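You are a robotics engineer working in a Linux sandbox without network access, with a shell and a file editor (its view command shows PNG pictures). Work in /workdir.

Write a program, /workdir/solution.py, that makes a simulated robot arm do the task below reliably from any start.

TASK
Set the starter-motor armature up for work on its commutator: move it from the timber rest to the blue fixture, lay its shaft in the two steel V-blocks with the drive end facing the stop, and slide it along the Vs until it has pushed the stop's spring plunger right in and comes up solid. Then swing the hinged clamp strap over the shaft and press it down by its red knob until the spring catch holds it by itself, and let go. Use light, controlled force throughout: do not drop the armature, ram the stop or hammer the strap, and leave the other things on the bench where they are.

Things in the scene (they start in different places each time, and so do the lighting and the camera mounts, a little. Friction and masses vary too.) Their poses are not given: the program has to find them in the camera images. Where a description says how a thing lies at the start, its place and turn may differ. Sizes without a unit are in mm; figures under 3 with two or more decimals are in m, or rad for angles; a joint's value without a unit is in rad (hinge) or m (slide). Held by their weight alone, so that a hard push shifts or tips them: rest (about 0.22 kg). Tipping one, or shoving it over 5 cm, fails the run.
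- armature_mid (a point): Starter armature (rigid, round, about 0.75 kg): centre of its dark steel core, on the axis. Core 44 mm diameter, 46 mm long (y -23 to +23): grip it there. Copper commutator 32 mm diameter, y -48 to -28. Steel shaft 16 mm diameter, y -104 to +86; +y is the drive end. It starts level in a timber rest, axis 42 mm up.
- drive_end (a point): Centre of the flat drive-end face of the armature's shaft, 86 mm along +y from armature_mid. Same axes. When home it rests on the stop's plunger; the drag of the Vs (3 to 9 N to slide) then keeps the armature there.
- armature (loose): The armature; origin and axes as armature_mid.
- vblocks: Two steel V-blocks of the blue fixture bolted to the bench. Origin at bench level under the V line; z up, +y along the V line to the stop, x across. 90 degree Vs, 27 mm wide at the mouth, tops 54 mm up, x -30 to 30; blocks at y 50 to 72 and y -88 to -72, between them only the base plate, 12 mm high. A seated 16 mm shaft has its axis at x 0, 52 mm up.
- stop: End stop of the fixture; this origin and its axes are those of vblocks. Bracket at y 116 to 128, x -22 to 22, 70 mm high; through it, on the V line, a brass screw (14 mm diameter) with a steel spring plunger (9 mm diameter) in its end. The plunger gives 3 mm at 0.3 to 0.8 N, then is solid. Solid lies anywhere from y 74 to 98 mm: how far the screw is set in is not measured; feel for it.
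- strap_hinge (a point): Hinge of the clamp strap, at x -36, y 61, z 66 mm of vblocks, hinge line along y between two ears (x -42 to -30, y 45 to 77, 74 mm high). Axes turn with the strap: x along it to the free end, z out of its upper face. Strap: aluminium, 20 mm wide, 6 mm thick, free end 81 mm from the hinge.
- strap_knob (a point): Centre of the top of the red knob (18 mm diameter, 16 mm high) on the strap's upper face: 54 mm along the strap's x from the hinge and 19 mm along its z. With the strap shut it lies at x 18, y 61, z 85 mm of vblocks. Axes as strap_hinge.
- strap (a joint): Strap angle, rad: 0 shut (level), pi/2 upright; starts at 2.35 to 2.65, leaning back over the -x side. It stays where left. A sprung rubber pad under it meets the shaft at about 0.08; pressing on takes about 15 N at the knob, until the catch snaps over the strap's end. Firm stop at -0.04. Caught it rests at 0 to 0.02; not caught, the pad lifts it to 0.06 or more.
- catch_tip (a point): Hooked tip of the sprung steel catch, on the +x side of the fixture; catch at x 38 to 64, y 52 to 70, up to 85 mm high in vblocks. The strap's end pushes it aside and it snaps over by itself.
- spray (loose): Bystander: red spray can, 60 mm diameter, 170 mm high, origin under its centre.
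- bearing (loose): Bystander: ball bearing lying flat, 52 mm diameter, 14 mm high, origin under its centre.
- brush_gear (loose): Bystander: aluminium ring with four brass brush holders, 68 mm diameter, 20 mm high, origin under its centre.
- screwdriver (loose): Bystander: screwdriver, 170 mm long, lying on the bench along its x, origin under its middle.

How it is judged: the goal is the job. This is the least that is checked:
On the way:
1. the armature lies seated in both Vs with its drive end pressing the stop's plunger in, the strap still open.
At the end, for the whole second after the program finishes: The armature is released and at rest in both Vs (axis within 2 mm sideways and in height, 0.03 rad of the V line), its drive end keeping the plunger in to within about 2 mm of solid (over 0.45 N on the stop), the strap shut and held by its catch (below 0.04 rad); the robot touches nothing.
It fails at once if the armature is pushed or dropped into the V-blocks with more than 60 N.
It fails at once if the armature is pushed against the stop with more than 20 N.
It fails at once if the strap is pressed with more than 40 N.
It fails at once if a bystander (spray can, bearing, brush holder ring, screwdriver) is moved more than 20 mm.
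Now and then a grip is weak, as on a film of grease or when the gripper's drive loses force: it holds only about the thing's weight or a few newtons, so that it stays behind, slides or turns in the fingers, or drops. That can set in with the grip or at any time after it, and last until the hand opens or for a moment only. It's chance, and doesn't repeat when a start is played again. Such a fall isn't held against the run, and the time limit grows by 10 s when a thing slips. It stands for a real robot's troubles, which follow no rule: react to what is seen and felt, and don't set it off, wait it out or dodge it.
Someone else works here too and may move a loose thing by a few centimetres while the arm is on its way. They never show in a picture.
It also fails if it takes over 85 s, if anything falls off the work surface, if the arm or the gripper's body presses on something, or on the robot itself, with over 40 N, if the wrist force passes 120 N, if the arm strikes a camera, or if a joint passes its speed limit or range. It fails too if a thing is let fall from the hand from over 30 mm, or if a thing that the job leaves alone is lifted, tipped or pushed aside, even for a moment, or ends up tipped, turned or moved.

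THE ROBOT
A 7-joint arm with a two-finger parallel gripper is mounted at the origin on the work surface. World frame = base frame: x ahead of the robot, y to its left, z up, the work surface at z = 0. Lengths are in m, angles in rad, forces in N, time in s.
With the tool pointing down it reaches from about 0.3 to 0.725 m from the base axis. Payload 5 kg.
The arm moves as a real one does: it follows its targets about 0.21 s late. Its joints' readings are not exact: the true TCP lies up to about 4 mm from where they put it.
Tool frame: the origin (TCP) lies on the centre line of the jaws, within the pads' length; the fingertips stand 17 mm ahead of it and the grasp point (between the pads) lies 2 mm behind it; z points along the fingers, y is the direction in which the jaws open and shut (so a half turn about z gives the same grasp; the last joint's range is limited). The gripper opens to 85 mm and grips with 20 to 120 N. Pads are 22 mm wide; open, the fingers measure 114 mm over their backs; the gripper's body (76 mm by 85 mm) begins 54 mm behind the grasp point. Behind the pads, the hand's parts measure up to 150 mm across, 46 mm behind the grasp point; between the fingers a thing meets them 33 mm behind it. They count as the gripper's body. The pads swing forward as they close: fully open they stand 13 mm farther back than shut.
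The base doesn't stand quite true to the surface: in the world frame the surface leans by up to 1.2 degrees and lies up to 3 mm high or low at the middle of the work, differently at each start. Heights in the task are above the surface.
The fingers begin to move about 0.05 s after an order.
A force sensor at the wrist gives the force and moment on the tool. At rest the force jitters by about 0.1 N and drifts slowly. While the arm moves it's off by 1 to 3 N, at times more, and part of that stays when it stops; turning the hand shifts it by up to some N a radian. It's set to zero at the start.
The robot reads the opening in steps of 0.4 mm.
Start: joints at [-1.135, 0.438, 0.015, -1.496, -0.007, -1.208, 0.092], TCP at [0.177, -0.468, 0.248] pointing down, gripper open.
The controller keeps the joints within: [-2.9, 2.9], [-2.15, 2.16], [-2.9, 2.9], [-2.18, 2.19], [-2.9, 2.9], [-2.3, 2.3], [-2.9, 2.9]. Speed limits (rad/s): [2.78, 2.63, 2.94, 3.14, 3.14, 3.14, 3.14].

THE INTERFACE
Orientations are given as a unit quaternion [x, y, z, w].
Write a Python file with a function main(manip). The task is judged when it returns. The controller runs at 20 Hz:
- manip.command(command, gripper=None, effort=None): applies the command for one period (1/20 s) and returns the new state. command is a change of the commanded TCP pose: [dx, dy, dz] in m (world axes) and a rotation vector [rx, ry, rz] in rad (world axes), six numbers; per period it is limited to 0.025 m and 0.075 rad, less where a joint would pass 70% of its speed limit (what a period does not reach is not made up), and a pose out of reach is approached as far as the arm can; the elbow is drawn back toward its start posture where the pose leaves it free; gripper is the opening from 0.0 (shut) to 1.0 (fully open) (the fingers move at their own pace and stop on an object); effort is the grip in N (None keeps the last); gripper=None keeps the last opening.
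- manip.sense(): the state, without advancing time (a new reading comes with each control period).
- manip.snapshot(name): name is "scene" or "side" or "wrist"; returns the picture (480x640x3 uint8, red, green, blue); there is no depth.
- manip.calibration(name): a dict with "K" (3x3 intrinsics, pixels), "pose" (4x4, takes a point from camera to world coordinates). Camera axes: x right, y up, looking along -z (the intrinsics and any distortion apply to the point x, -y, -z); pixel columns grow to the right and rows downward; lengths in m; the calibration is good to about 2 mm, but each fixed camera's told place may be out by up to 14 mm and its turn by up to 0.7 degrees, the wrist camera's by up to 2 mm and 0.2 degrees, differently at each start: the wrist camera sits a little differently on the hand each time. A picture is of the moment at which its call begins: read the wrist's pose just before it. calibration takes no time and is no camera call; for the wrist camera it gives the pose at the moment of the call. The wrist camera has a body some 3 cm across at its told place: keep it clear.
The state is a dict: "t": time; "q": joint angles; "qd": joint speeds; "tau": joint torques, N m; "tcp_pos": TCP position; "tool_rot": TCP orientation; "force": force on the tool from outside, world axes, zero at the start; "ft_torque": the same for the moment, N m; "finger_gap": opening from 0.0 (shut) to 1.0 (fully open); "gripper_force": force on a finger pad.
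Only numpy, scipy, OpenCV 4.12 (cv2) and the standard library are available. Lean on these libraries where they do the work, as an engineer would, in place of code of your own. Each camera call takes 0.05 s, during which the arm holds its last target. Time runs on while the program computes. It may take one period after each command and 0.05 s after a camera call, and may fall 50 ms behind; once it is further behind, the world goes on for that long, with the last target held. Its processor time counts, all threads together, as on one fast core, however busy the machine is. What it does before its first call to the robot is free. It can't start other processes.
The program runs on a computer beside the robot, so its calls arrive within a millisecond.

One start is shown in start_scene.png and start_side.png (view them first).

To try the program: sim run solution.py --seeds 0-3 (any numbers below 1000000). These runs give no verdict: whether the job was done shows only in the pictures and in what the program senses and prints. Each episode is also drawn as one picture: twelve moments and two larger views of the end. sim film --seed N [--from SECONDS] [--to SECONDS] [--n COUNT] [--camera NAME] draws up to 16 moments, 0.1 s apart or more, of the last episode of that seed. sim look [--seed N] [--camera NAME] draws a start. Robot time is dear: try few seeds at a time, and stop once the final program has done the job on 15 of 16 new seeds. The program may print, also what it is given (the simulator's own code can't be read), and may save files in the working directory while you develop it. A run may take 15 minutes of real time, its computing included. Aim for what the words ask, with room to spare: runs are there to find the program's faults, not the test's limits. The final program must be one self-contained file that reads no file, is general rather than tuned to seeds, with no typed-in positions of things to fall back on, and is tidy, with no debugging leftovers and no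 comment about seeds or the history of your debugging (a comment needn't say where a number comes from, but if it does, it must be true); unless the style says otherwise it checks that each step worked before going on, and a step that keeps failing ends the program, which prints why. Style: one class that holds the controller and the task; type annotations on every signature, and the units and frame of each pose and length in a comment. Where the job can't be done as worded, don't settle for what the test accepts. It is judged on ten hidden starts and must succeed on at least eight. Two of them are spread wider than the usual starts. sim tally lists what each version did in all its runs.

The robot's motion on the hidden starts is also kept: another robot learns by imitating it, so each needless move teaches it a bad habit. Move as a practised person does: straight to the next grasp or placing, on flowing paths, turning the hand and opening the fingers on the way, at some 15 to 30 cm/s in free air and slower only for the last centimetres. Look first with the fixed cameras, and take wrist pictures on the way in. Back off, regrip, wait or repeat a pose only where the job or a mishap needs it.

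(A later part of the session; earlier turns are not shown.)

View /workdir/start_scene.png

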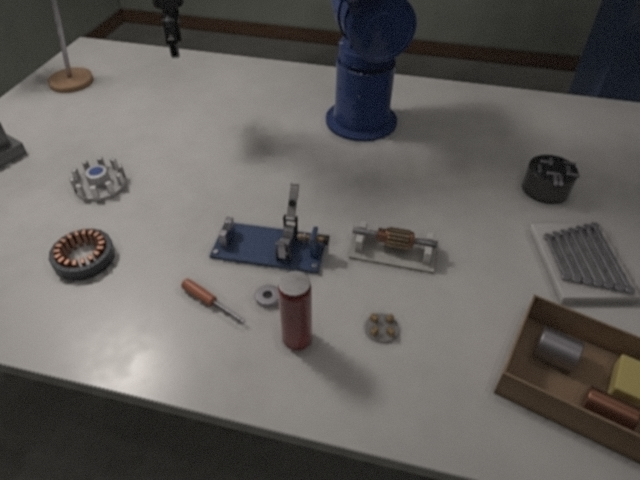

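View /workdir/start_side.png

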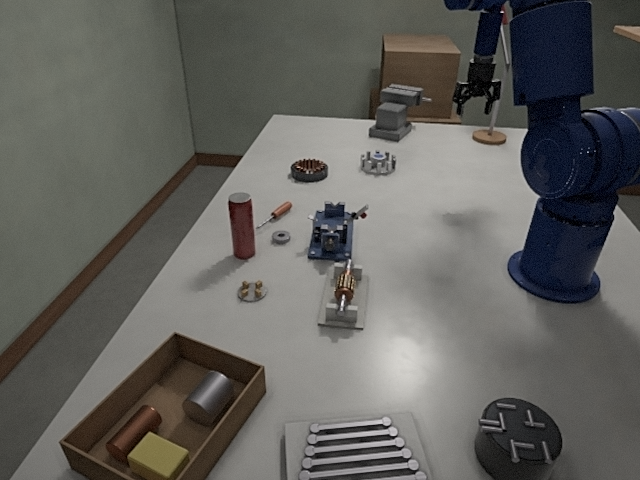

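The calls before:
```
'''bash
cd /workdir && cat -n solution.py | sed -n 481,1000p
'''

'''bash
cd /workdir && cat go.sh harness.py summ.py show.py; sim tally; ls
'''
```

```text
   481	        jacobian = np.c_[pull, np.cross(points - pose[:3, 3], pull)]
   482	        strayed, change = offset(pose, prior), np.zeros(6)
   483	        for scale in (span, span / 2, span / 4, span / 4):
   484	            weighted = jacobian.T * trust / (1 + ((gap - jacobian @ change) / max(scale, 0.8)) ** 2) ** 2
   485	            information = weighted @ jacobian + stiffness
   486	            change = np.linalg.solve(information, weighted @ gap - stiffness @ strayed)
   487	        pose = moved(pose, change)
   488	        agree = found & (np.abs(gap - jacobian @ change) < 0.6 * span)
   489	    return pose, np.linalg.inv(information), agree
   490	
   491	
   492	# ---- The armature in the hand: its surface compared with the picture taken at the grip ----
   493	
   494	def surface_in_sight(eye: Array) -> Array:
   495	    """Points (m, armature frame) on the part of the gripped armature that faces the wrist camera at `eye`."""
   496	    y, angle = (grid.ravel() for grid in np.meshgrid(np.arange(0.014, 0.056, 0.0013) * np.sign(eye[1]),
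   497	                                                     np.arctan2(eye[2], eye[0]) + np.linspace(-1.1, 1.1, 29)))
   498	    radius = np.interp(y, SECTIONS[:, :2].ravel(), SECTIONS[:, 2:].ravel())
   499	    points = np.c_[radius * np.cos(angle), y, radius * np.sin(angle)]
   500	    return points[~hidden_by_armature(points, eye, -0.4 * MM)]
   501	
   502	
   503	def likeness(values: Array, reference: Array) -> Array:
   504	    """Correlation of each row of values with the reference row."""
   505	    values, reference = values - values.mean(axis=1, keepdims=True), reference - reference.mean()
   506	    return values @ reference / (np.linalg.norm(values, axis=1) * np.linalg.norm(reference) + 1e-9)
   507	
   508	
   509	def follow(view: View, pose: Array, points: Array, coarse: Array, fine: Array) -> tuple[float, Array]:
   510	    """Correlation and world pose (m) of a held armature expected at `pose`, which may have slid or pitched.
   511	
   512	    `coarse` and `fine` are the textures that its surface `points` (m, armature frame) had at the grip."""
   513	    centre = points.mean(axis=0) * [0, 1, 1]
   514	    depth = unit((centre - eye_in(view, pose)) * [0, 1, 1])
   515	    axes = np.array([np.cross(depth, [1, 0, 0]), depth])  # across and along the line of sight
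   516	
   517	    def scores(detail: Array, reference: Array, shifts: Array, pitch: float, every: int) -> Array:
   518	        turned = turn("x", pitch).apply(points[::every] - centre) + centre
   519	        pixels = project(view, carry_to(pose, turned[None] + (shifts @ axes)[:, None]))
   520	        return likeness(sample(detail, pixels), reference[::every])
   521	
   522	    sharp = texture(view[0], 1.2)
   523	    still = scores(sharp, fine, np.array([[0, 0], [-0.0005, 0], [0.0005, 0]]), 0.0, 1).max()
   524	    if still > 0.72:
   525	        return float(still), pose
   526	    soft = texture(view[0], 3.5)
   527	    shifts = np.mgrid[-0.021:0.0211:0.0014, -0.018:0.027:0.003].reshape(2, -1).T
   528	    pitches = np.arange(-0.45, 0.46, 0.15)
   529	    table = np.array([scores(soft, coarse, shifts, pitch, 5) for pitch in pitches])
   530	    row, column = np.unravel_index(table.argmax(), table.shape)
   531	    scale = np.array([0.0007, 0.0015, 0.08])
   532	    guess = np.r_[shifts[column], pitches[row]] / scale
   533	    best = minimize(lambda x: -scores(sharp, fine, (x * scale)[None, :2], x[2] * scale[2], 1)[0], guess,
   534	                    method="Nelder-Mead", options={"initial_simplex": guess + np.eye(4, 3), "maxfev": 70})
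   535	    if -best.fun < max(0.5, still + 0.08):
   536	        return float(still), pose
   537	    across, along, pitch = best.x * scale
   538	    return float(-best.fun), pose @ make_pose(centre + [across, along] @ axes, turn("x", pitch)) @ make_pose(-centre)
   539	
   540	
   541	class ArmatureJob:
   542	    """The controller and the task."""
   543	
   544	    def __init__(self, manip: Any) -> None:
   545	        self.manip = manip
   546	        self.state: dict[str, Any] = manip.sense()
   547	        self.commanded = self.tool()  # the tool pose that the robot has been told so far (world, m)
   548	        self.target = hand_vector(self.commanded)  # the hand vector that is wanted (world; m, rad)
   549	        self.opening = STROKE  # commanded gap between the pads (m)
   550	        self.zero = np.zeros(3)  # force reading without contact (N, world axes)
   551	        self.seen_from = np.eye(4)  # tool pose (world, m) at the last picture
   552	        self.seen_at = -1.0  # and its time (s)
   553	        self.fixture = np.eye(4)  # vblocks frame (world, m)
   554	        self.fixture_doubt = np.eye(6)  # its covariance (world axes; m, rad)
   555	        self.cans: list[Array] = []  # middle of the spray can (world, m)
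   556	        self.armature = np.eye(4)  # armature frame (world, m) where it last lay
   557	        self.sighted = False  # whether the wrist camera has confirmed that pose
   558	        self.astray = False  # whether it may have fallen, so that its height and slope are unknown
   559	        self.held: Optional[Array] = None  # armature frame (tool frame, m) while it is held
   560	        self.gripped = np.eye(4)  # the same when the fingers closed
   561	        self.surface: tuple[Array, ...] = ()  # points on it (m, armature frame) and their textures at that time
   562	
   563	    # ---- Controller ----
   564	
   565	    def tool(self) -> Array:
   566	        """Measured tool pose (world, m)."""
   567	        return make_pose(self.state["tcp_pos"], Rotation.from_quat(self.state["tool_rot"]))
   568	
   569	    def gap(self) -> float:
   570	        """Measured gap between the pads (m)."""
   571	        return self.state["finger_gap"] * STROKE
   572	
   573	    def local(self, point: Array) -> Array:
   574	        """A world point in the vblocks frame (m)."""
   575	        return carry_to(np.linalg.inv(self.fixture), point)
   576	
   577	    def tcp(self) -> Array:
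   578	        """Measured TCP (m, vblocks frame)."""
   579	        return self.local(self.state["tcp_pos"])
   580	
   581	    def force(self) -> Array:
   582	        """Contact force on the tool (N, vblocks axes)."""
   583	        return (self.state["force"] - self.zero) @ self.fixture[:3, :3]
   584	
   585	    def tare(self, share: float = 1.0) -> None:
   586	        """Move the force's zero toward the present reading."""
   587	        self.zero = self.zero + share * (self.state["force"] - self.zero)
   588	
   589	    def bumped(self, limit: float = BUMP) -> bool:
   590	        """Whether the contact force is over `limit` (N)."""
   591	        return bool(np.linalg.norm(self.force()) > limit)
   592	
   593	    def step(self, wanted: Optional[Array] = None) -> None:
   594	        """One control period toward a hand vector (world; m, rad), or holding still."""
   595	        if wanted is not None:
   596	            self.target = wanted
   597	        change = offset(within_reach(hand_pose(self.target)), self.commanded)
   598	        change = np.r_[limited(change[:3], 0.023), limited(change[3:], 0.065)]
   599	        self.state = self.manip.command(change, self.opening / STROKE, GRIP_FORCE)
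   600	        self.commanded = moved(self.commanded, change)
   601	
   602	    def creep(self, velocity: Iterable[float]) -> None:
   603	        """One control period at a velocity (m/s, vblocks axes)."""
   604	        self.step(self.target + PERIOD * np.r_[self.fixture[:3, :3] @ velocity, 0, 0, 0])
   605	
   606	    def wait(self, done: Callable[[], bool], seconds: float) -> bool:
   607	        for _ in range(round(seconds / PERIOD)):
   608	            if done():
   609	                return True
   610	            self.step()
   611	        return done()
   612	
   613	    def arrive(self, within: float) -> bool:
   614	        """Let the arm catch up with its target to `within` (m), unless it meets something."""
   615	        def there() -> bool:
   616	            return self.bumped() or np.linalg.norm(self.state["tcp_pos"] - self.target[:3]) < within
   617	
   618	        if not self.wait(there, 1.0):
   619	            self.commanded = self.tool()  # the robot cut some commands short: make them up
   620	            if not self.wait(there, 1.0):
   621	                raise RuntimeError("the arm cannot reach its target")
   622	        return not self.bumped()
   623	
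   624	    def halt(self) -> None:
   625	        """Draw the target back to where the arm is."""
   626	        self.step(np.r_[self.state["tcp_pos"], self.target[3:]])
   627	        self.wait(lambda: np.linalg.norm(self.commanded[:3, 3] - self.target[:3]) < 1e-6, 0.3)
   628	
   629	    def travel(self, corners: list[Array], speed: float = CRUISE, rounding: float = 0.022,
   630	               goal: Optional[Callable[[], Array]] = None, look: bool = False,
   631	               stop: Optional[Callable[[], bool]] = None) -> bool:
   632	        """Follow a flowing path (m/s) by hand vectors, its corners rounded (m); False if `stop` broke it off.
   633	
   634	        With `look`, wrist pictures are taken on the way. The path shifts as `goal` comes to differ from its end."""
   635	        times, path = timed_path([self.target, *corners], speed, rounding)
   636	        clock, then, shift, lag = 0.0, self.state["t"] - PERIOD, np.zeros(6), np.zeros(6)
   637	        while clock < times[-1] or np.abs(lag).max() > 0.002:
   638	            clock += np.clip(self.state["t"] - then, PERIOD, 2 * PERIOD)
   639	            then = self.state["t"]
   640	            if goal is not None:
   641	                lag = goal() - corners[-1] - shift
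   642	                shift += np.r_[limited(0.35 * lag[:3], 0.006), limited(0.35 * lag[3:], 0.03)]
   643	            self.step(np.array([np.interp(clock, times, column) for column in path.T]) + shift)
   644	            if look and clock < times[-1] and self.state["t"] - self.seen_at > 0.29:
   645	                self.look()
   646	            if stop is not None and stop():
   647	                self.halt()
   648	                return False
   649	        return True
   650	
   651	    def let_go(self) -> None:
   652	        self.held, self.sighted, self.opening = None, False, READY_GAP
   653	        if not self.wait(lambda: self.gap() > CORE_GAP + 0.008, 1.5):
   654	            raise RuntimeError("the fingers do not open")
   655	
   656	    # ---- Looking ----
   657	
   658	    def picture(self, name: str) -> View:
   659	        calibration = self.manip.calibration(name)
   660	        self.state = self.manip.sense()
   661	        self.seen_from, self.seen_at = self.tool(), self.state["t"]
   662	        return white_balanced(self.manip.snapshot(name)), np.asarray(calibration["K"]), np.asarray(calibration["pose"])
   663	
   664	    def look(self) -> None:
   665	        """Take a wrist picture and refine what it shows."""
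   666	        view = self.picture("wrist")
   667	        if self.held is None:
   668	            self.see_armature(view)
   669	        else:
   670	            _, pose = follow(view, self.seen_from @ self.held, *self.surface)
   671	            self.held = np.linalg.inv(self.seen_from) @ pose
   672	        self.see_fixture(view)
   673	        self.state = self.manip.sense()
   674	
   675	    def find_armature(self, views: list[View], height: float, least: float) -> bool:
   676	        """Search whole pictures for the armature, its axis at about a world height (m), scoring over `least`."""
   677	        features = [armature_features(view[0]) for view in views]
   678	        masks = [cv2.blur(f[..., 0] + f[..., 1], (3, 3)) > 0.08 for f in features]
   679	        score, pose = locate(views, features, masks, ARMATURE_PARTS, height, (6e-4, 6e-3))
   680	        if score > least:
   681	            self.armature = pose
   682	        return score > least
   683	
   684	    def survey(self) -> None:
   685	        """Find the armature, the fixture and the tall spray can with the fixed cameras."""
   686	        for _ in range(3):
   687	            views = [self.picture(name) for name in ("scene", "side")]
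   688	            small = [shrunk(view, 0.5) for view in views]
   689	            features = [fixture_features(view[0]) for view in small]
   690	            score, self.fixture = locate(small, features, [f[..., 0] > 0.3 for f in features], FIXTURE_PARTS, 0.0,
   691	                                         (4e-3, 5e-2))
   692	            if score > 0.4 and self.find_armature(views, REST_AXIS, 0.4):
   693	                self.fixture_doubt = covariance(self.fixture, [0.012, 0.012, 0.004, 0.012, 0.012, 0.06])
   694	                red, green, blue = cv2.split(small[1][0])
   695	                paint = (contrast(red, green) > 0.15) & (contrast(green, blue) < 0.07)
   696	                self.cans = blobs(small[1], paint, 0.085, (4e-3, 2e-2), 1.0)
   697	                self.state = self.manip.sense()
   698	                return
   699	        raise RuntimeError("the fixed cameras do not show both the armature and the fixture")
   700	
   701	    def see_fixture(self, view: View) -> None:
   702	        """Refine the fixture's pose from a wrist picture."""
   703	        if not in_view(view, carry_to(self.fixture, [[0, y, 0.02] for y in (-0.07, 0.0, 0.1)]), 50).any():
   704	            return
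   705	        armature = self.armature if self.held is None else self.seen_from @ self.held
   706	
   707	        def covered(points: Array) -> Array:
   708	            return hidden_by_armature(carry_to(np.linalg.inv(armature), points), eye_in(view, armature), 0.003)
   709	
   710	        doubt = self.fixture_doubt + covariance(self.fixture, [0.001, 0.001, 0.001, 0.001, 0.001, 0.002])
   711	        reach = max(0.004, 2.2 * np.sqrt(np.linalg.eigvalsh(doubt[:2, :2])[-1]))
   712	        pose, doubt, agree = fit(view, fixture_edges, self.fixture, self.fixture, doubt,
   713	                                 np.geomspace(reach, 0.001, 4 + int(reach / 0.007)), covered)
   714	        if agree.sum() >= 35 and agree.mean() > 0.4:
   715	            self.fixture, self.fixture_doubt = pose, doubt
   716	
   717	    def behind_fingers(self, view: View) -> Callable[[Array], Array]:
   718	        """A test of whether the black fingers cover world points (m) in a wrist picture."""
   719	        black = cv2.blur(view[0].max(axis=2), (25, 25)) < 0.16
   720	        return lambda points: sample(black.astype(np.float32), project(view, points)[None])[0] > 0.5
   721	
   722	    def see_armature(self, view: View) -> None:
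   723	        """Refine the lying armature's pose from a wrist picture; it may have been moved some centimetres."""
   724	        if not in_view(view, self.armature[:3, 3], 70):
   725	            return
   726	        small = shrunk(view, min(0.6, 0.7 * np.linalg.norm(self.armature[:3, 3] - view[2][:3, 3])))
< truncated lines 247-264 >
... pads, and keep its look there."""
   745	        view = self.picture("wrist")
   746	        held = np.linalg.inv(self.seen_from) @ self.armature
   747	        along, across = unit(held[:3, 1] * [1, 0, 1]), np.array([0, np.sign(held[1, 0]), 0])
   748	        held[:3, :3], held[1, 3] = np.c_[across, along, np.cross(across, along)], 0.0  # the pads square and centre it
   749	        squared = self.seen_from @ held
   750	        pose, _, agree = fit(view, armature_edges, squared, squared, covariance(squared, [0.002] + 5 * [0.0002]),
   751	                             [0.003, 0.0015, 0.001], self.behind_fingers(view))
   752	        pose = pose if agree.mean() > 0.3 else squared
   753	        points = surface_in_sight(eye_in(view, pose))
   754	        pixels = project(view, carry_to(pose, points))[None]
   755	        self.surface = (points, *(sample(texture(view[0], blur), pixels)[0] for blur in (3.5, 1.2)))
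   756	        self.held = self.gripped = np.linalg.inv(self.seen_from) @ pose
   757	        self.state = self.manip.sense()
   758	
   759	    def in_vs(self) -> bool:
   760	        """Whether the armature was last seen in both Vs, drive end toward the stop."""
   761	        x, y, z, pitch, _, yaw = offset(np.linalg.inv(self.fixture) @ self.armature, np.eye(4))
   762	        return bool(abs(x) < 0.004 and LAY_AT - 0.008 < y < HOME_RANGE[1] + 0.005 and abs(z - SEATED_AXIS) < 0.008
   763	                    and abs(pitch) < 0.08 and abs(yaw) < 0.07)
   764	
   765	    # ---- Moving the armature ----
   766	
   767	    def grasp_vector(self, side: float) -> Array:
   768	        """Hand vector (world) that grips the lying armature, the tool's x along its +y (side 1) or -y (side -1)."""
   769	        grasp = upright_hand(self.armature, [0, GRIP_AT, -GRIP_DEPTH], side * np.pi / 2)
   770	        grasp[2] += max(0.0, FINGERTIP + 0.005 - self.local(grasp[:3])[2])  # fingertips off the bench
   771	        return grasp
   772	
   773	    def holding_at(self, place: Array) -> Array:
   774	        """Hand vector (world) that holds the armature at a world pose (m), as far as the hand can lean."""
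   775	        hand = hand_vector(place @ np.linalg.inv(self.held))
   776	        hand[3:5] = limited(hand[3:5], 0.4)
   777	        hand[:3] += place[:3, 3] - carry_to(hand_pose(hand), self.held[:3, 3])
   778	        return hand
   779	
   780	    def lay_pose(self, above: float) -> Array:
   781	        """World pose (m) for the held armature `above` (m) its place in the Vs.
   782	
   783	        An armature that was taken as level in fact lay parallel to the bench, so it keeps its slope to the fixture."""
   784	        axis = self.armature[:3, 1]
   785	        slope = np.arcsin(axis @ self.fixture[:3, 2]) if abs(axis[2]) < 0.01 else 0.0
   786	        return self.fixture @ make_pose([0, LAY_AT, SEATED_AXIS + above], turn("x", slope))
   787	
   788	    def safe_height(self, start: Array, end: Array) -> float:
   789	        """World TCP height (m) at which hand and armature clear the fixture between two hand vectors."""
   790	        strap = [on_strap(angle, along, 0) for angle in (2.3, 2.7) for along in np.linspace(0, STRAP_LENGTH, 6)]
   791	        obstacles = carry_to(self.fixture, np.vstack([strap, *map(box_corners, (*V_BLOCKS, BRACKET, CLAMP))]))
   792	        height = self.fixture[2, 3] + 0.11
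   793	        for hand in np.linspace(start, end, 25):
   794	            along, across, _ = np.abs(turn("z", -hand[5]).apply(obstacles - hand[:3])).T
   795	            # Half length, half width and clearance (m) of the shaft, the core with the fingers, and the linkage.
   796	            for length, width, rise in ((0.125, 0.03, 0.028), (0.06, 0.06, 0.035), (0.065, 0.1, -0.015)):
   797	                height = np.max(obstacles[(along < length) & (across < width), 2] + rise, initial=height)
   798	        return float(height)
   799	
   800	    def round_can(self, start: Array, end: Array) -> list[Array]:
   801	        """A corner (hand vector) that keeps the way between two hand vectors off the spray can, if one is needed."""
   802	        for can in self.cans:
   803	            way = end[:2] - start[:2]
   804	            share = (can[:2] - start[:2]) @ way / max(way @ way, 1e-9)
   805	            corner = start + share * (end - start)
   806	            away = corner[:2] - can[:2]
   807	            if 0.1 < share < 0.9 and np.linalg.norm(away) < 0.14:
   808	                return [np.r_[can[:2] + 0.15 * unit(away), corner[2:]]]
   809	        return []
   810	
   811	    def reach(self) -> bool:
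   812	        """Bring the open fingers round the core, steering by wrist pictures."""
   813	        def turning(side: float) -> float:
   814	            grasp, laid = self.grasp_vector(side), upright_hand(self.fixture, [0, 0, 0], side * np.pi / 2)
   815	            out_of_range = abs(grasp[5] - np.arctan2(grasp[1], grasp[0])) > 2.5
   816	            return abs(grasp[5] - self.target[5]) + abs(laid[5] - grasp[5]) + 10 * out_of_range
   817	
   818	        planned = self.grasp_vector(min((-1, 1), key=turning))
   819	
   820	        def goal() -> Array:
   821	            return min((self.grasp_vector(side) for side in (-1, 1)), key=lambda grasp: abs(grasp[5] - planned[5]))
   822	
   823	        def blocked() -> bool:
   824	            return self.bumped() or (not self.sighted and self.target[2] < planned[2] + 0.05)
   825	
   826	        self.opening = READY_GAP
   827	        self.tare()
   828	        distance = np.linalg.norm(self.target[:2] - planned[:2])
   829	        if self.target[2] > 0.2 and distance > 0.15:
   830	            ahead = at_height(planned, planned[2] + 0.17)
   831	            ahead[:2] += limited(self.target[:2] - planned[:2], 0.08)
   832	            corners = [*self.round_can(self.target, ahead), ahead, at_height(planned, planned[2] + 0.11)]
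   833	        else:
   834	            height = max(self.safe_height(self.target, planned), planned[2] + 0.07)
   835	            up, over = at_height(self.target, max(height, self.target[2])), at_height(planned, height)
   836	            corners = [up, *self.round_can(up, over), over]
   837	        return self.travel([*corners, planned], goal=goal, look=True, stop=blocked) and self.arrive(0.004)
   838	
   839	    def grip(self) -> bool:
   840	        """Close on the core, slowly at the last, easing upward because the pads swing down as they close."""
   841	        self.tare()
   842	        for gap in np.r_[0.058, 0.05, np.arange(0.047, 0.04, -0.0015)]:
   843	            self.opening = gap
   844	            self.creep([0, 0, 0.01])
   845	        self.opening = 0.0
   846	        self.wait(lambda: self.state["gripper_force"] > 0.7 * GRIP_FORCE, 0.4)
   847	        if abs(self.gap() - CORE_GAP) > 0.004:
   848	            return False
   849	        self.note_grip()
   850	        return True
   851	
   852	    def lost(self) -> bool:
   853	        return self.gap() < LOST_GAP
   854	
   855	    def slipping(self) -> bool:
   856	        """Whether the armature has slid or turned in the fingers since they closed."""
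   857	        change = offset(self.held, self.gripped)
   858	        return bool(np.linalg.norm(change[:3]) > 0.003 or np.linalg.norm(change[3:]) > 0.1)
   859	
   860	    def carry(self) -> bool:
   861	        """Lift the armature and bring it to just above its place in the Vs."""
   862	        start = self.target
   863	
   864	        def goal() -> Array:
   865	            return self.holding_at(self.lay_pose(0.006))
   866	
   867	        def trouble() -> bool:
   868	            still_over_start = np.linalg.norm(self.state["tcp_pos"][:2] - start[:2]) < 0.02
   869	            struck = np.linalg.norm(self.force()[:2]) > BUMP + 10 or self.force()[2] > BUMP + 15
   870	            return self.lost() or struck or (still_over_start and self.slipping())
   871	
   872	        place = goal()
   873	        height = max(self.safe_height(start, place), start[2] + 0.05)
   874	        up, over = at_height(start, height), at_height(place, height)
   875	        if not self.travel([up, *self.round_can(up, over), over, place], rounding=0.016, goal=goal, look=True,
   876	                           stop=trouble):
   877	            return False
   878	        if np.sqrt(np.trace(self.fixture_doubt[:2, :2])) > 0.003:
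   879	            raise RuntimeError("the wrist camera cannot make out the fixture")
   880	        return True
   881	
   882	    def lower(self, place: Array) -> bool:
   883	        """From just above a world pose (m), lower the armature until it rests on something."""
   884	        hand = self.holding_at(place)
   885	        self.tare()
   886	        for _ in range(100):
   887	            error = self.state["tcp_pos"] - hand[:3]
   888	            if self.lost() or error[2] < -0.012:
   889	                break
   890	            if self.force()[2] > TOUCH:
   891	                return True
   892	            self.tare(0.3 if error[2] > 0.004 else 0.05)
   893	            self.creep([0, 0, -0.006 if error[2] > 0.004 or np.linalg.norm(error[:2]) < 0.003 else -0.001])
   894	        return False
   895	
   896	    def put_back(self) -> None:
   897	        """Set a slipping armature down where it was taken from."""
   898	        def goal() -> Array:
   899	            return self.holding_at(moved(self.armature, np.r_[0.006 * UP, 0, 0, 0]))
   900	
   901	        place = goal()
   902	        if self.travel([at_height(place, self.target[2]), place], speed=0.15, goal=goal, look=True,
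   903	                       stop=lambda: self.lost() or self.force()[2] > 3.0):
   904	            self.lower(self.armature)
   905	
   906	    def recover(self) -> None:
   907	        """Open the hand, lift it clear and find the armature again."""
   908	        self.let_go()
   909	        self.astray = True
   910	        self.travel([at_height(self.target, max(self.target[2], 0.125))])
   911	        self.arrive(0.01)
   912	        view = self.picture("wrist")
   913	        if self.find_armature([shrunk(view, 0.2)], 0.035, 0.55):
   914	            self.see_armature(view)
   915	        if self.sighted:
   916	            return
   917	        self.travel([at_height(self.target, 0.26)])
   918	        last = None
   919	        for _ in range(12):
   920	            if self.find_armature([self.picture(name) for name in ("scene", "side")], 0.03, 0.4):
   921	                if last is not None and np.linalg.norm(self.armature[:3, 3] - last) < 0.008:
   922	                    return
   923	                last = self.armature[:3, 3]
   924	        raise RuntimeError("the armature fell and is not to be seen at rest")
   925	
   926	    def transfer(self) -> bool:
   927	        """One try at taking the armature from where it lies and leaving it in the Vs."""
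   928	        if not (self.reach() and self.grip()):
   929	            print("The fingers missed the core.")
   930	            return False
   931	        if not (self.carry() and self.lower(self.lay_pose(0.0))):
   932	            print("The armature slipped." if self.lost() or self.slipping() else "The armature did not reach the Vs.")
   933	            if not self.lost():
   934	                self.put_back()
   935	            return False
   936	        self.armature, self.astray = self.tool() @ self.held, False
   937	        self.let_go()
   938	        return True
   939	
   940	    # ---- Sliding it home ----
   941	
   942	    def get_behind_shaft(self) -> bool:
   943	        """Take the fingers, shutting them on the way, to just behind the shaft; False if it is not in the Vs."""
   944	        side = np.sign(hand_pose(self.target)[:3, 0] @ self.fixture[:3, 1])
   945	
   946	        def goal() -> Array:
   947	            rear = self.local(self.armature[:3, 3])[1] + REAR_END
   948	            return upright_hand(self.fixture, [0, rear - PAD_HALF - RUN_UP, PUSH_HEIGHT + FINGERTIP], side * np.pi / 2)
   949	
   950	        def trouble() -> bool:
   951	            if self.tcp()[2] > 0.08 and self.tcp()[1] < self.local(self.armature[:3, 3])[1] - 0.01:
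   952	                self.opening = 0.0
   953	            return self.bumped() or not self.in_vs()
   954	
   955	        self.tare()
   956	        behind = goal()
   957	        height = max(behind[2] + 0.037, self.target[2])
   958	        return self.travel([at_height(self.target, height), at_height(behind, height), behind], rounding=0.01,
   959	                           goal=goal, look=True, stop=trouble)
   960	
   961	    def push(self) -> bool:
   962	        """Push the shaft along the Vs until the force rises well over their drag, then ease off.
   963	
   964	        The fingers rise a little as they go: bearing down on the shaft's end would wedge it in the Vs."""
   965	        self.tare()
   966	        drags: list[float] = []  # N, as they would be under the armature's weight alone
   967	        start, mid, solid, touched = self.local(self.target[:3]), -np.inf, False, False
   968	        for _ in range(160):
   969	            across, back, up = self.force()
   970	            before, mid = mid, self.tcp()[1] + PAD_HALF - REAR_END  # armature_mid's y (m, vblocks frame)
   971	            loading = 1 + max(up / 6, up / 9, -0.4) + abs(across) / 15
   972	            touched = touched or -back > 1.5
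   973	            if not touched:
   974	                self.tare(0.2)
   975	            elif -back > 1.5 and mid - before > 0.0002:
   976	                drags.append(-back / loading)
   977	            drag = min(np.median(drags[-20:-2]), MOST_DRAG) if len(drags) > 6 else MOST_DRAG
   978	            solid = -back > drag * loading + SOLID_RISE
   979	            if solid or -back > MOST_PUSH or mid > HOME_RANGE[1] + 0.007:
   980	                break
   981	            _, ahead, risen = self.local(self.target[:3]) - start
   982	            setting_off = ahead < 0.005 and not touched
   983	            rise = 0.004 if setting_off else 0.003 if up > 1.0 else 0.0004
   984	            self.creep([np.clip(0.0006 * beyond(across, 1.0), -0.002, 0.002), 0.014 if setting_off else 0.008,
   985	                        rise * (risen < 0.0055)])
   986	        self.creep([0, -0.12, 0])
   987	        for _ in range(20):
   988	            if self.force()[1] > -1.0:
   989	                break
   990	            self.creep([0, -0.03, 0])
   991	        self.armature = self.fixture @ make_pose([0, mid, SEATED_AXIS])
   992	        return bool(solid and HOME_RANGE[0] - 0.005 < mid)
   993	
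   994	    def push_home(self) -> bool:
   995	        """Push until the stop is solid, starting afresh if the shaft wedges short of it."""
   996	        for _ in range(3):
   997	            if self.push():
   998	                return True
   999	            print("The shaft did not come up solid.")
  1000	            if self.local(self.armature[:3, 3])[1] > HOME_RANGE[1] + 0.006:
```

```text
cd /workdir; cat solution.py harness.py $2 > dev.py; sim run dev.py --seeds $1 > out.txt; grep -v "printed:\|drawn" out.txt | sed 's/peaks.*limit)://'; python3 summ.py $(grep -o 'd/r_[0-9]*.pkl' out.txt)

import pickle as _pk, time as _tm, traceback as _tb
class _Rec:
    def __init__(s,m): s.m=m; s.log=[]; s.shots=[]; s.marks=[]
    def sense(s): return s.m.sense()
    def calibration(s,n): return s.m.calibration(n)
    def snapshot(s,n):
        c=s.m.calibration(n);st=s.m.sense();im=s.m.snapshot(n);s.shots.append((n,im,c,st,s.j.held,s.j.armature,s.j.fixture));return im
    def command(s,c,gripper=None,effort=None):
        if FAULT: gripper=FAULT(s,gripper)
        st=s.m.command(c,gripper,effort);s.log.append((st,np.array(c),gripper));return st
FAULT=None
def _P(T): return offset(T,np.eye(4))*1e3
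def main(m):
    global follow
    np.set_printoptions(precision=1,suppress=True,linewidth=200,floatmode='fixed')
    r=_Rec(m);j=r.j=ArmatureJob(r);tr=[];steps=[];r.phase=''
    f0=follow
    def follow(v,p,*a):
        o=f0(v,p,*a);tr.append(f"{j.seen_at:.2f} follow {o[0]:.2f} {_P(np.linalg.inv(j.seen_from@j.gripped)@o[1])}");return o
    def wrap(n,big):
        f=getattr(j,n)
        def g(*a,**k):
            t=j.state['t'];i=len(r.log);old=j.armature,j.fixture
            if big: r.phase=n;r.t0=t
            o=f(*a,**k)
            if big:
                pk=max([np.linalg.norm(s['force']) for s,_,_ in r.log[i:]],default=0)
                steps.append(f"{n}@{t:.1f}{'' if o in(None,True) else '=FAIL'}({pk:.0f}N)");r.marks.append((n,t,j.state['t']))
            elif n=='see_armature' and j.armature is not old[0]: tr.append(f"{t:.2f} arm {_P(j.armature)} rel {_P(np.linalg.inv(j.fixture)@j.armature)}")
            elif n=='see_fixture' and j.fixture is not old[1]: tr.append(f"{t:.2f} fix {_P(j.fixture)} {np.sqrt(np.diag(j.fixture_doubt))*1e3}")
            return o
        setattr(j,n,g)
    for n in 'survey reach grip carry lower put_back recover get_behind_shaft push_home get_behind_strap swing press'.split(): wrap(n,1)
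    for n in 'see_armature see_fixture'.split(): wrap(n,0)
    try: j.run()
    except BaseException: print(_tb.format_exc()[-400:])
    else: j.picture('wrist')
    print(' '.join(steps))
    f=f'd/r_{_tm.time_ns()//1000%10**10}.pkl';print(f)
    _pk.dump(dict(log=r.log,shots=r.shots,marks=r.marks,F=j.fixture,tr=tr,cans=j.cans),open(f,'wb'))
from show import *
def summ(f,verbose=False):
    d=load(f);F=d['F'];L=[s for s,_,_ in d['log']];t=np.array([s['t'] for s in L])
    P=(np.array([s['tcp_pos'] for s in L])-F[:3,3])@F[:3,:3]*1e3;W=np.array([s['force'] for s in L])@F[:3,:3];M=np.array([s['ft_torque'] for s in L])@F[:3,:3]
    def sel(n,k=-1): a,b=span(d,n,k);return np.where((t>a)&(t<=b))[0]
    print(f,'fix',F[:2,3]*1e3,'cans',[c*1e3 for c in d['cans']])
    try:
        i=sel('lower');print('  lay',P[i[-1]],'W',W[i[3]],'COM',(np.mean(M[i[2:-3],0])-np.mean(M[sel('grip')[0]-6:sel('grip')[0],0]))*1e3/7.4)
        print('  ',[x.split('rel')[1] for x in d['tr'] if 'rel' in x and span(d,'get_behind_shaft',-1)[0]<=float(x.split()[0])<span(d,'push_home',-1)[0]])
        i=sel('push_home');print('  push y',-W[i[::4],1]);print('  push z',W[i[::4],2]);print('  tcp z',P[i[::8],2],'end',P[i[-1]],'tail',-W[i[-9:],1])
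        i=sel('press');k=i[np.argmin(P[i,2])];print('  press bottom',P[k],'Fz',W[i[::2],2].round().astype(int),'lift',max([P[j,2] for j in i if j>k and W[j,2]>2.5])-P[k,2])
    except Exception as e: print('  ',repr(e))
if __name__=='__main__':
    for f in sys.argv[1:]: summ(f)
    import solution as S
    out=[]
    for f in sys.argv[1:]:
        d=load(f);x=d['shots'][-1];v=(x[1],x[2]['K'],x[2]['pose'])
        Y,X=np.meshgrid(np.arange(-.11,.15,.0004),np.arange(-.04,.07,.0004))
        out.append(cv2.putText(S.sample(x[1],S.project(v,S.carry_to(d['F'],np.stack([X,Y,X*0+.052],-1))))[...,::-1].copy(),f[-8:-4],(0,20),0,.7,(0,255,255),2))
    out+=[out[0]*0]*(-len(out)%3);cv2.imwrite('m.png',np.vstack([np.hstack(out[i:i+3]) for i in range(0,len(out),3)]))
import pickle,sys,glob,os,cv2,numpy as np
np.set_printoptions(precision=1,suppress=True,linewidth=200,floatmode='fixed')
def load(f=None): return pickle.load(open(f or max(glob.glob('d/r_*'),key=os.path.getmtime),'rb'))
def table(d,t0,t1,k=1):
    F=d['F'];c=d['log'][0][0]['tcp_pos'].copy()
    for i,(s,cm,g) in enumerate(d['log']):
        c+=cm[:3]
        if t0<=s['t']<=t1 and i%k==0: print(f"{s['t']:.2f}",(s['tcp_pos']-F[:3,3])@F[:3,:3]*1e3,(c-s['tcp_pos'])@F[:3,:3]*1e3,'F',s['force']@F[:3,:3],'M',s['ft_torque']@F[:3,:3]*100,f"{s['finger_gap']*85:.1f} {s['gripper_force']:.0f}")
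def pics(d,t0=0,t1=99,n=12,out='m.png'):
    S=[s for s in d['shots'] if t0<=s[3]['t']<=t1];S=[S[i] for i in np.unique(np.linspace(0,len(S)-1,n).astype(int))]
    im=[cv2.putText(s[1][...,::-1].copy(),f"{s[3]['t']:.2f}",(5,25),0,.8,(0,255,255),2) for s in S];im+=[im[0]*0]*(-len(im)%3)
    cv2.imwrite(out,np.vstack([np.hstack(im[i:i+3]) for i in range(0,len(im),3)]))
def span(d,n,k=0): return [m[1:] for m in d['marks'] if m[0]==n][k]
version 1, probe.py: 2 runs, on seeds 0-1; peak wrist force 0 N, highest fall 0 mm, largest shift of a thing to be left alone 0 mm
version 2, probe2.py: 1 runs, on seeds 0; peak wrist force 1 N, highest fall 0 mm, largest shift of a thing to be left alone 0 mm
version 3, probe.py: 16 runs, on seeds 8-23; peak wrist force 0 N, highest fall 0 mm, largest shift of a thing to be left alone 0 mm
version 4, dev.py: 1 runs, on seeds 1; peak wrist force 59 N, highest fall 0 mm, largest shift of a thing to be left alone 4 mm
version 5, dev.py: 1 runs, on seeds 0; peak wrist force 52 N, highest fall 0 mm, largest shift of a thing to be left alone 2 mm
version 6, dev.py: 1 runs, on seeds 2; peak wrist force 21 N, highest fall 0 mm, largest shift of a thing to be left alone 1 mm
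version 7, dev.py: 6 runs, on seeds 3-8; peak wrist force 146 N, highest fall 0 mm, largest shift of a thing to be left alone 1 mm
version 8, dev.py: 6 runs, on seeds 8-13; peak wrist force 27 N, highest fall 0 mm, largest shift of a thing to be left alone 2 mm
The program as it stands hasn't run.
ba.py
ba2.py
ctl.py
d
dev.py
go.sh
harness.py
kin.py
lib.py
looks
m.png
m2.png
m3.png
meas.py
o.py
out.txt
pics
probe.py
probe2.py
show.py
solution.py
start_scene.png
start_side.png
summ.py
t1.py
t2.py
t3.py
t4.py
t5.py
vis.py
```

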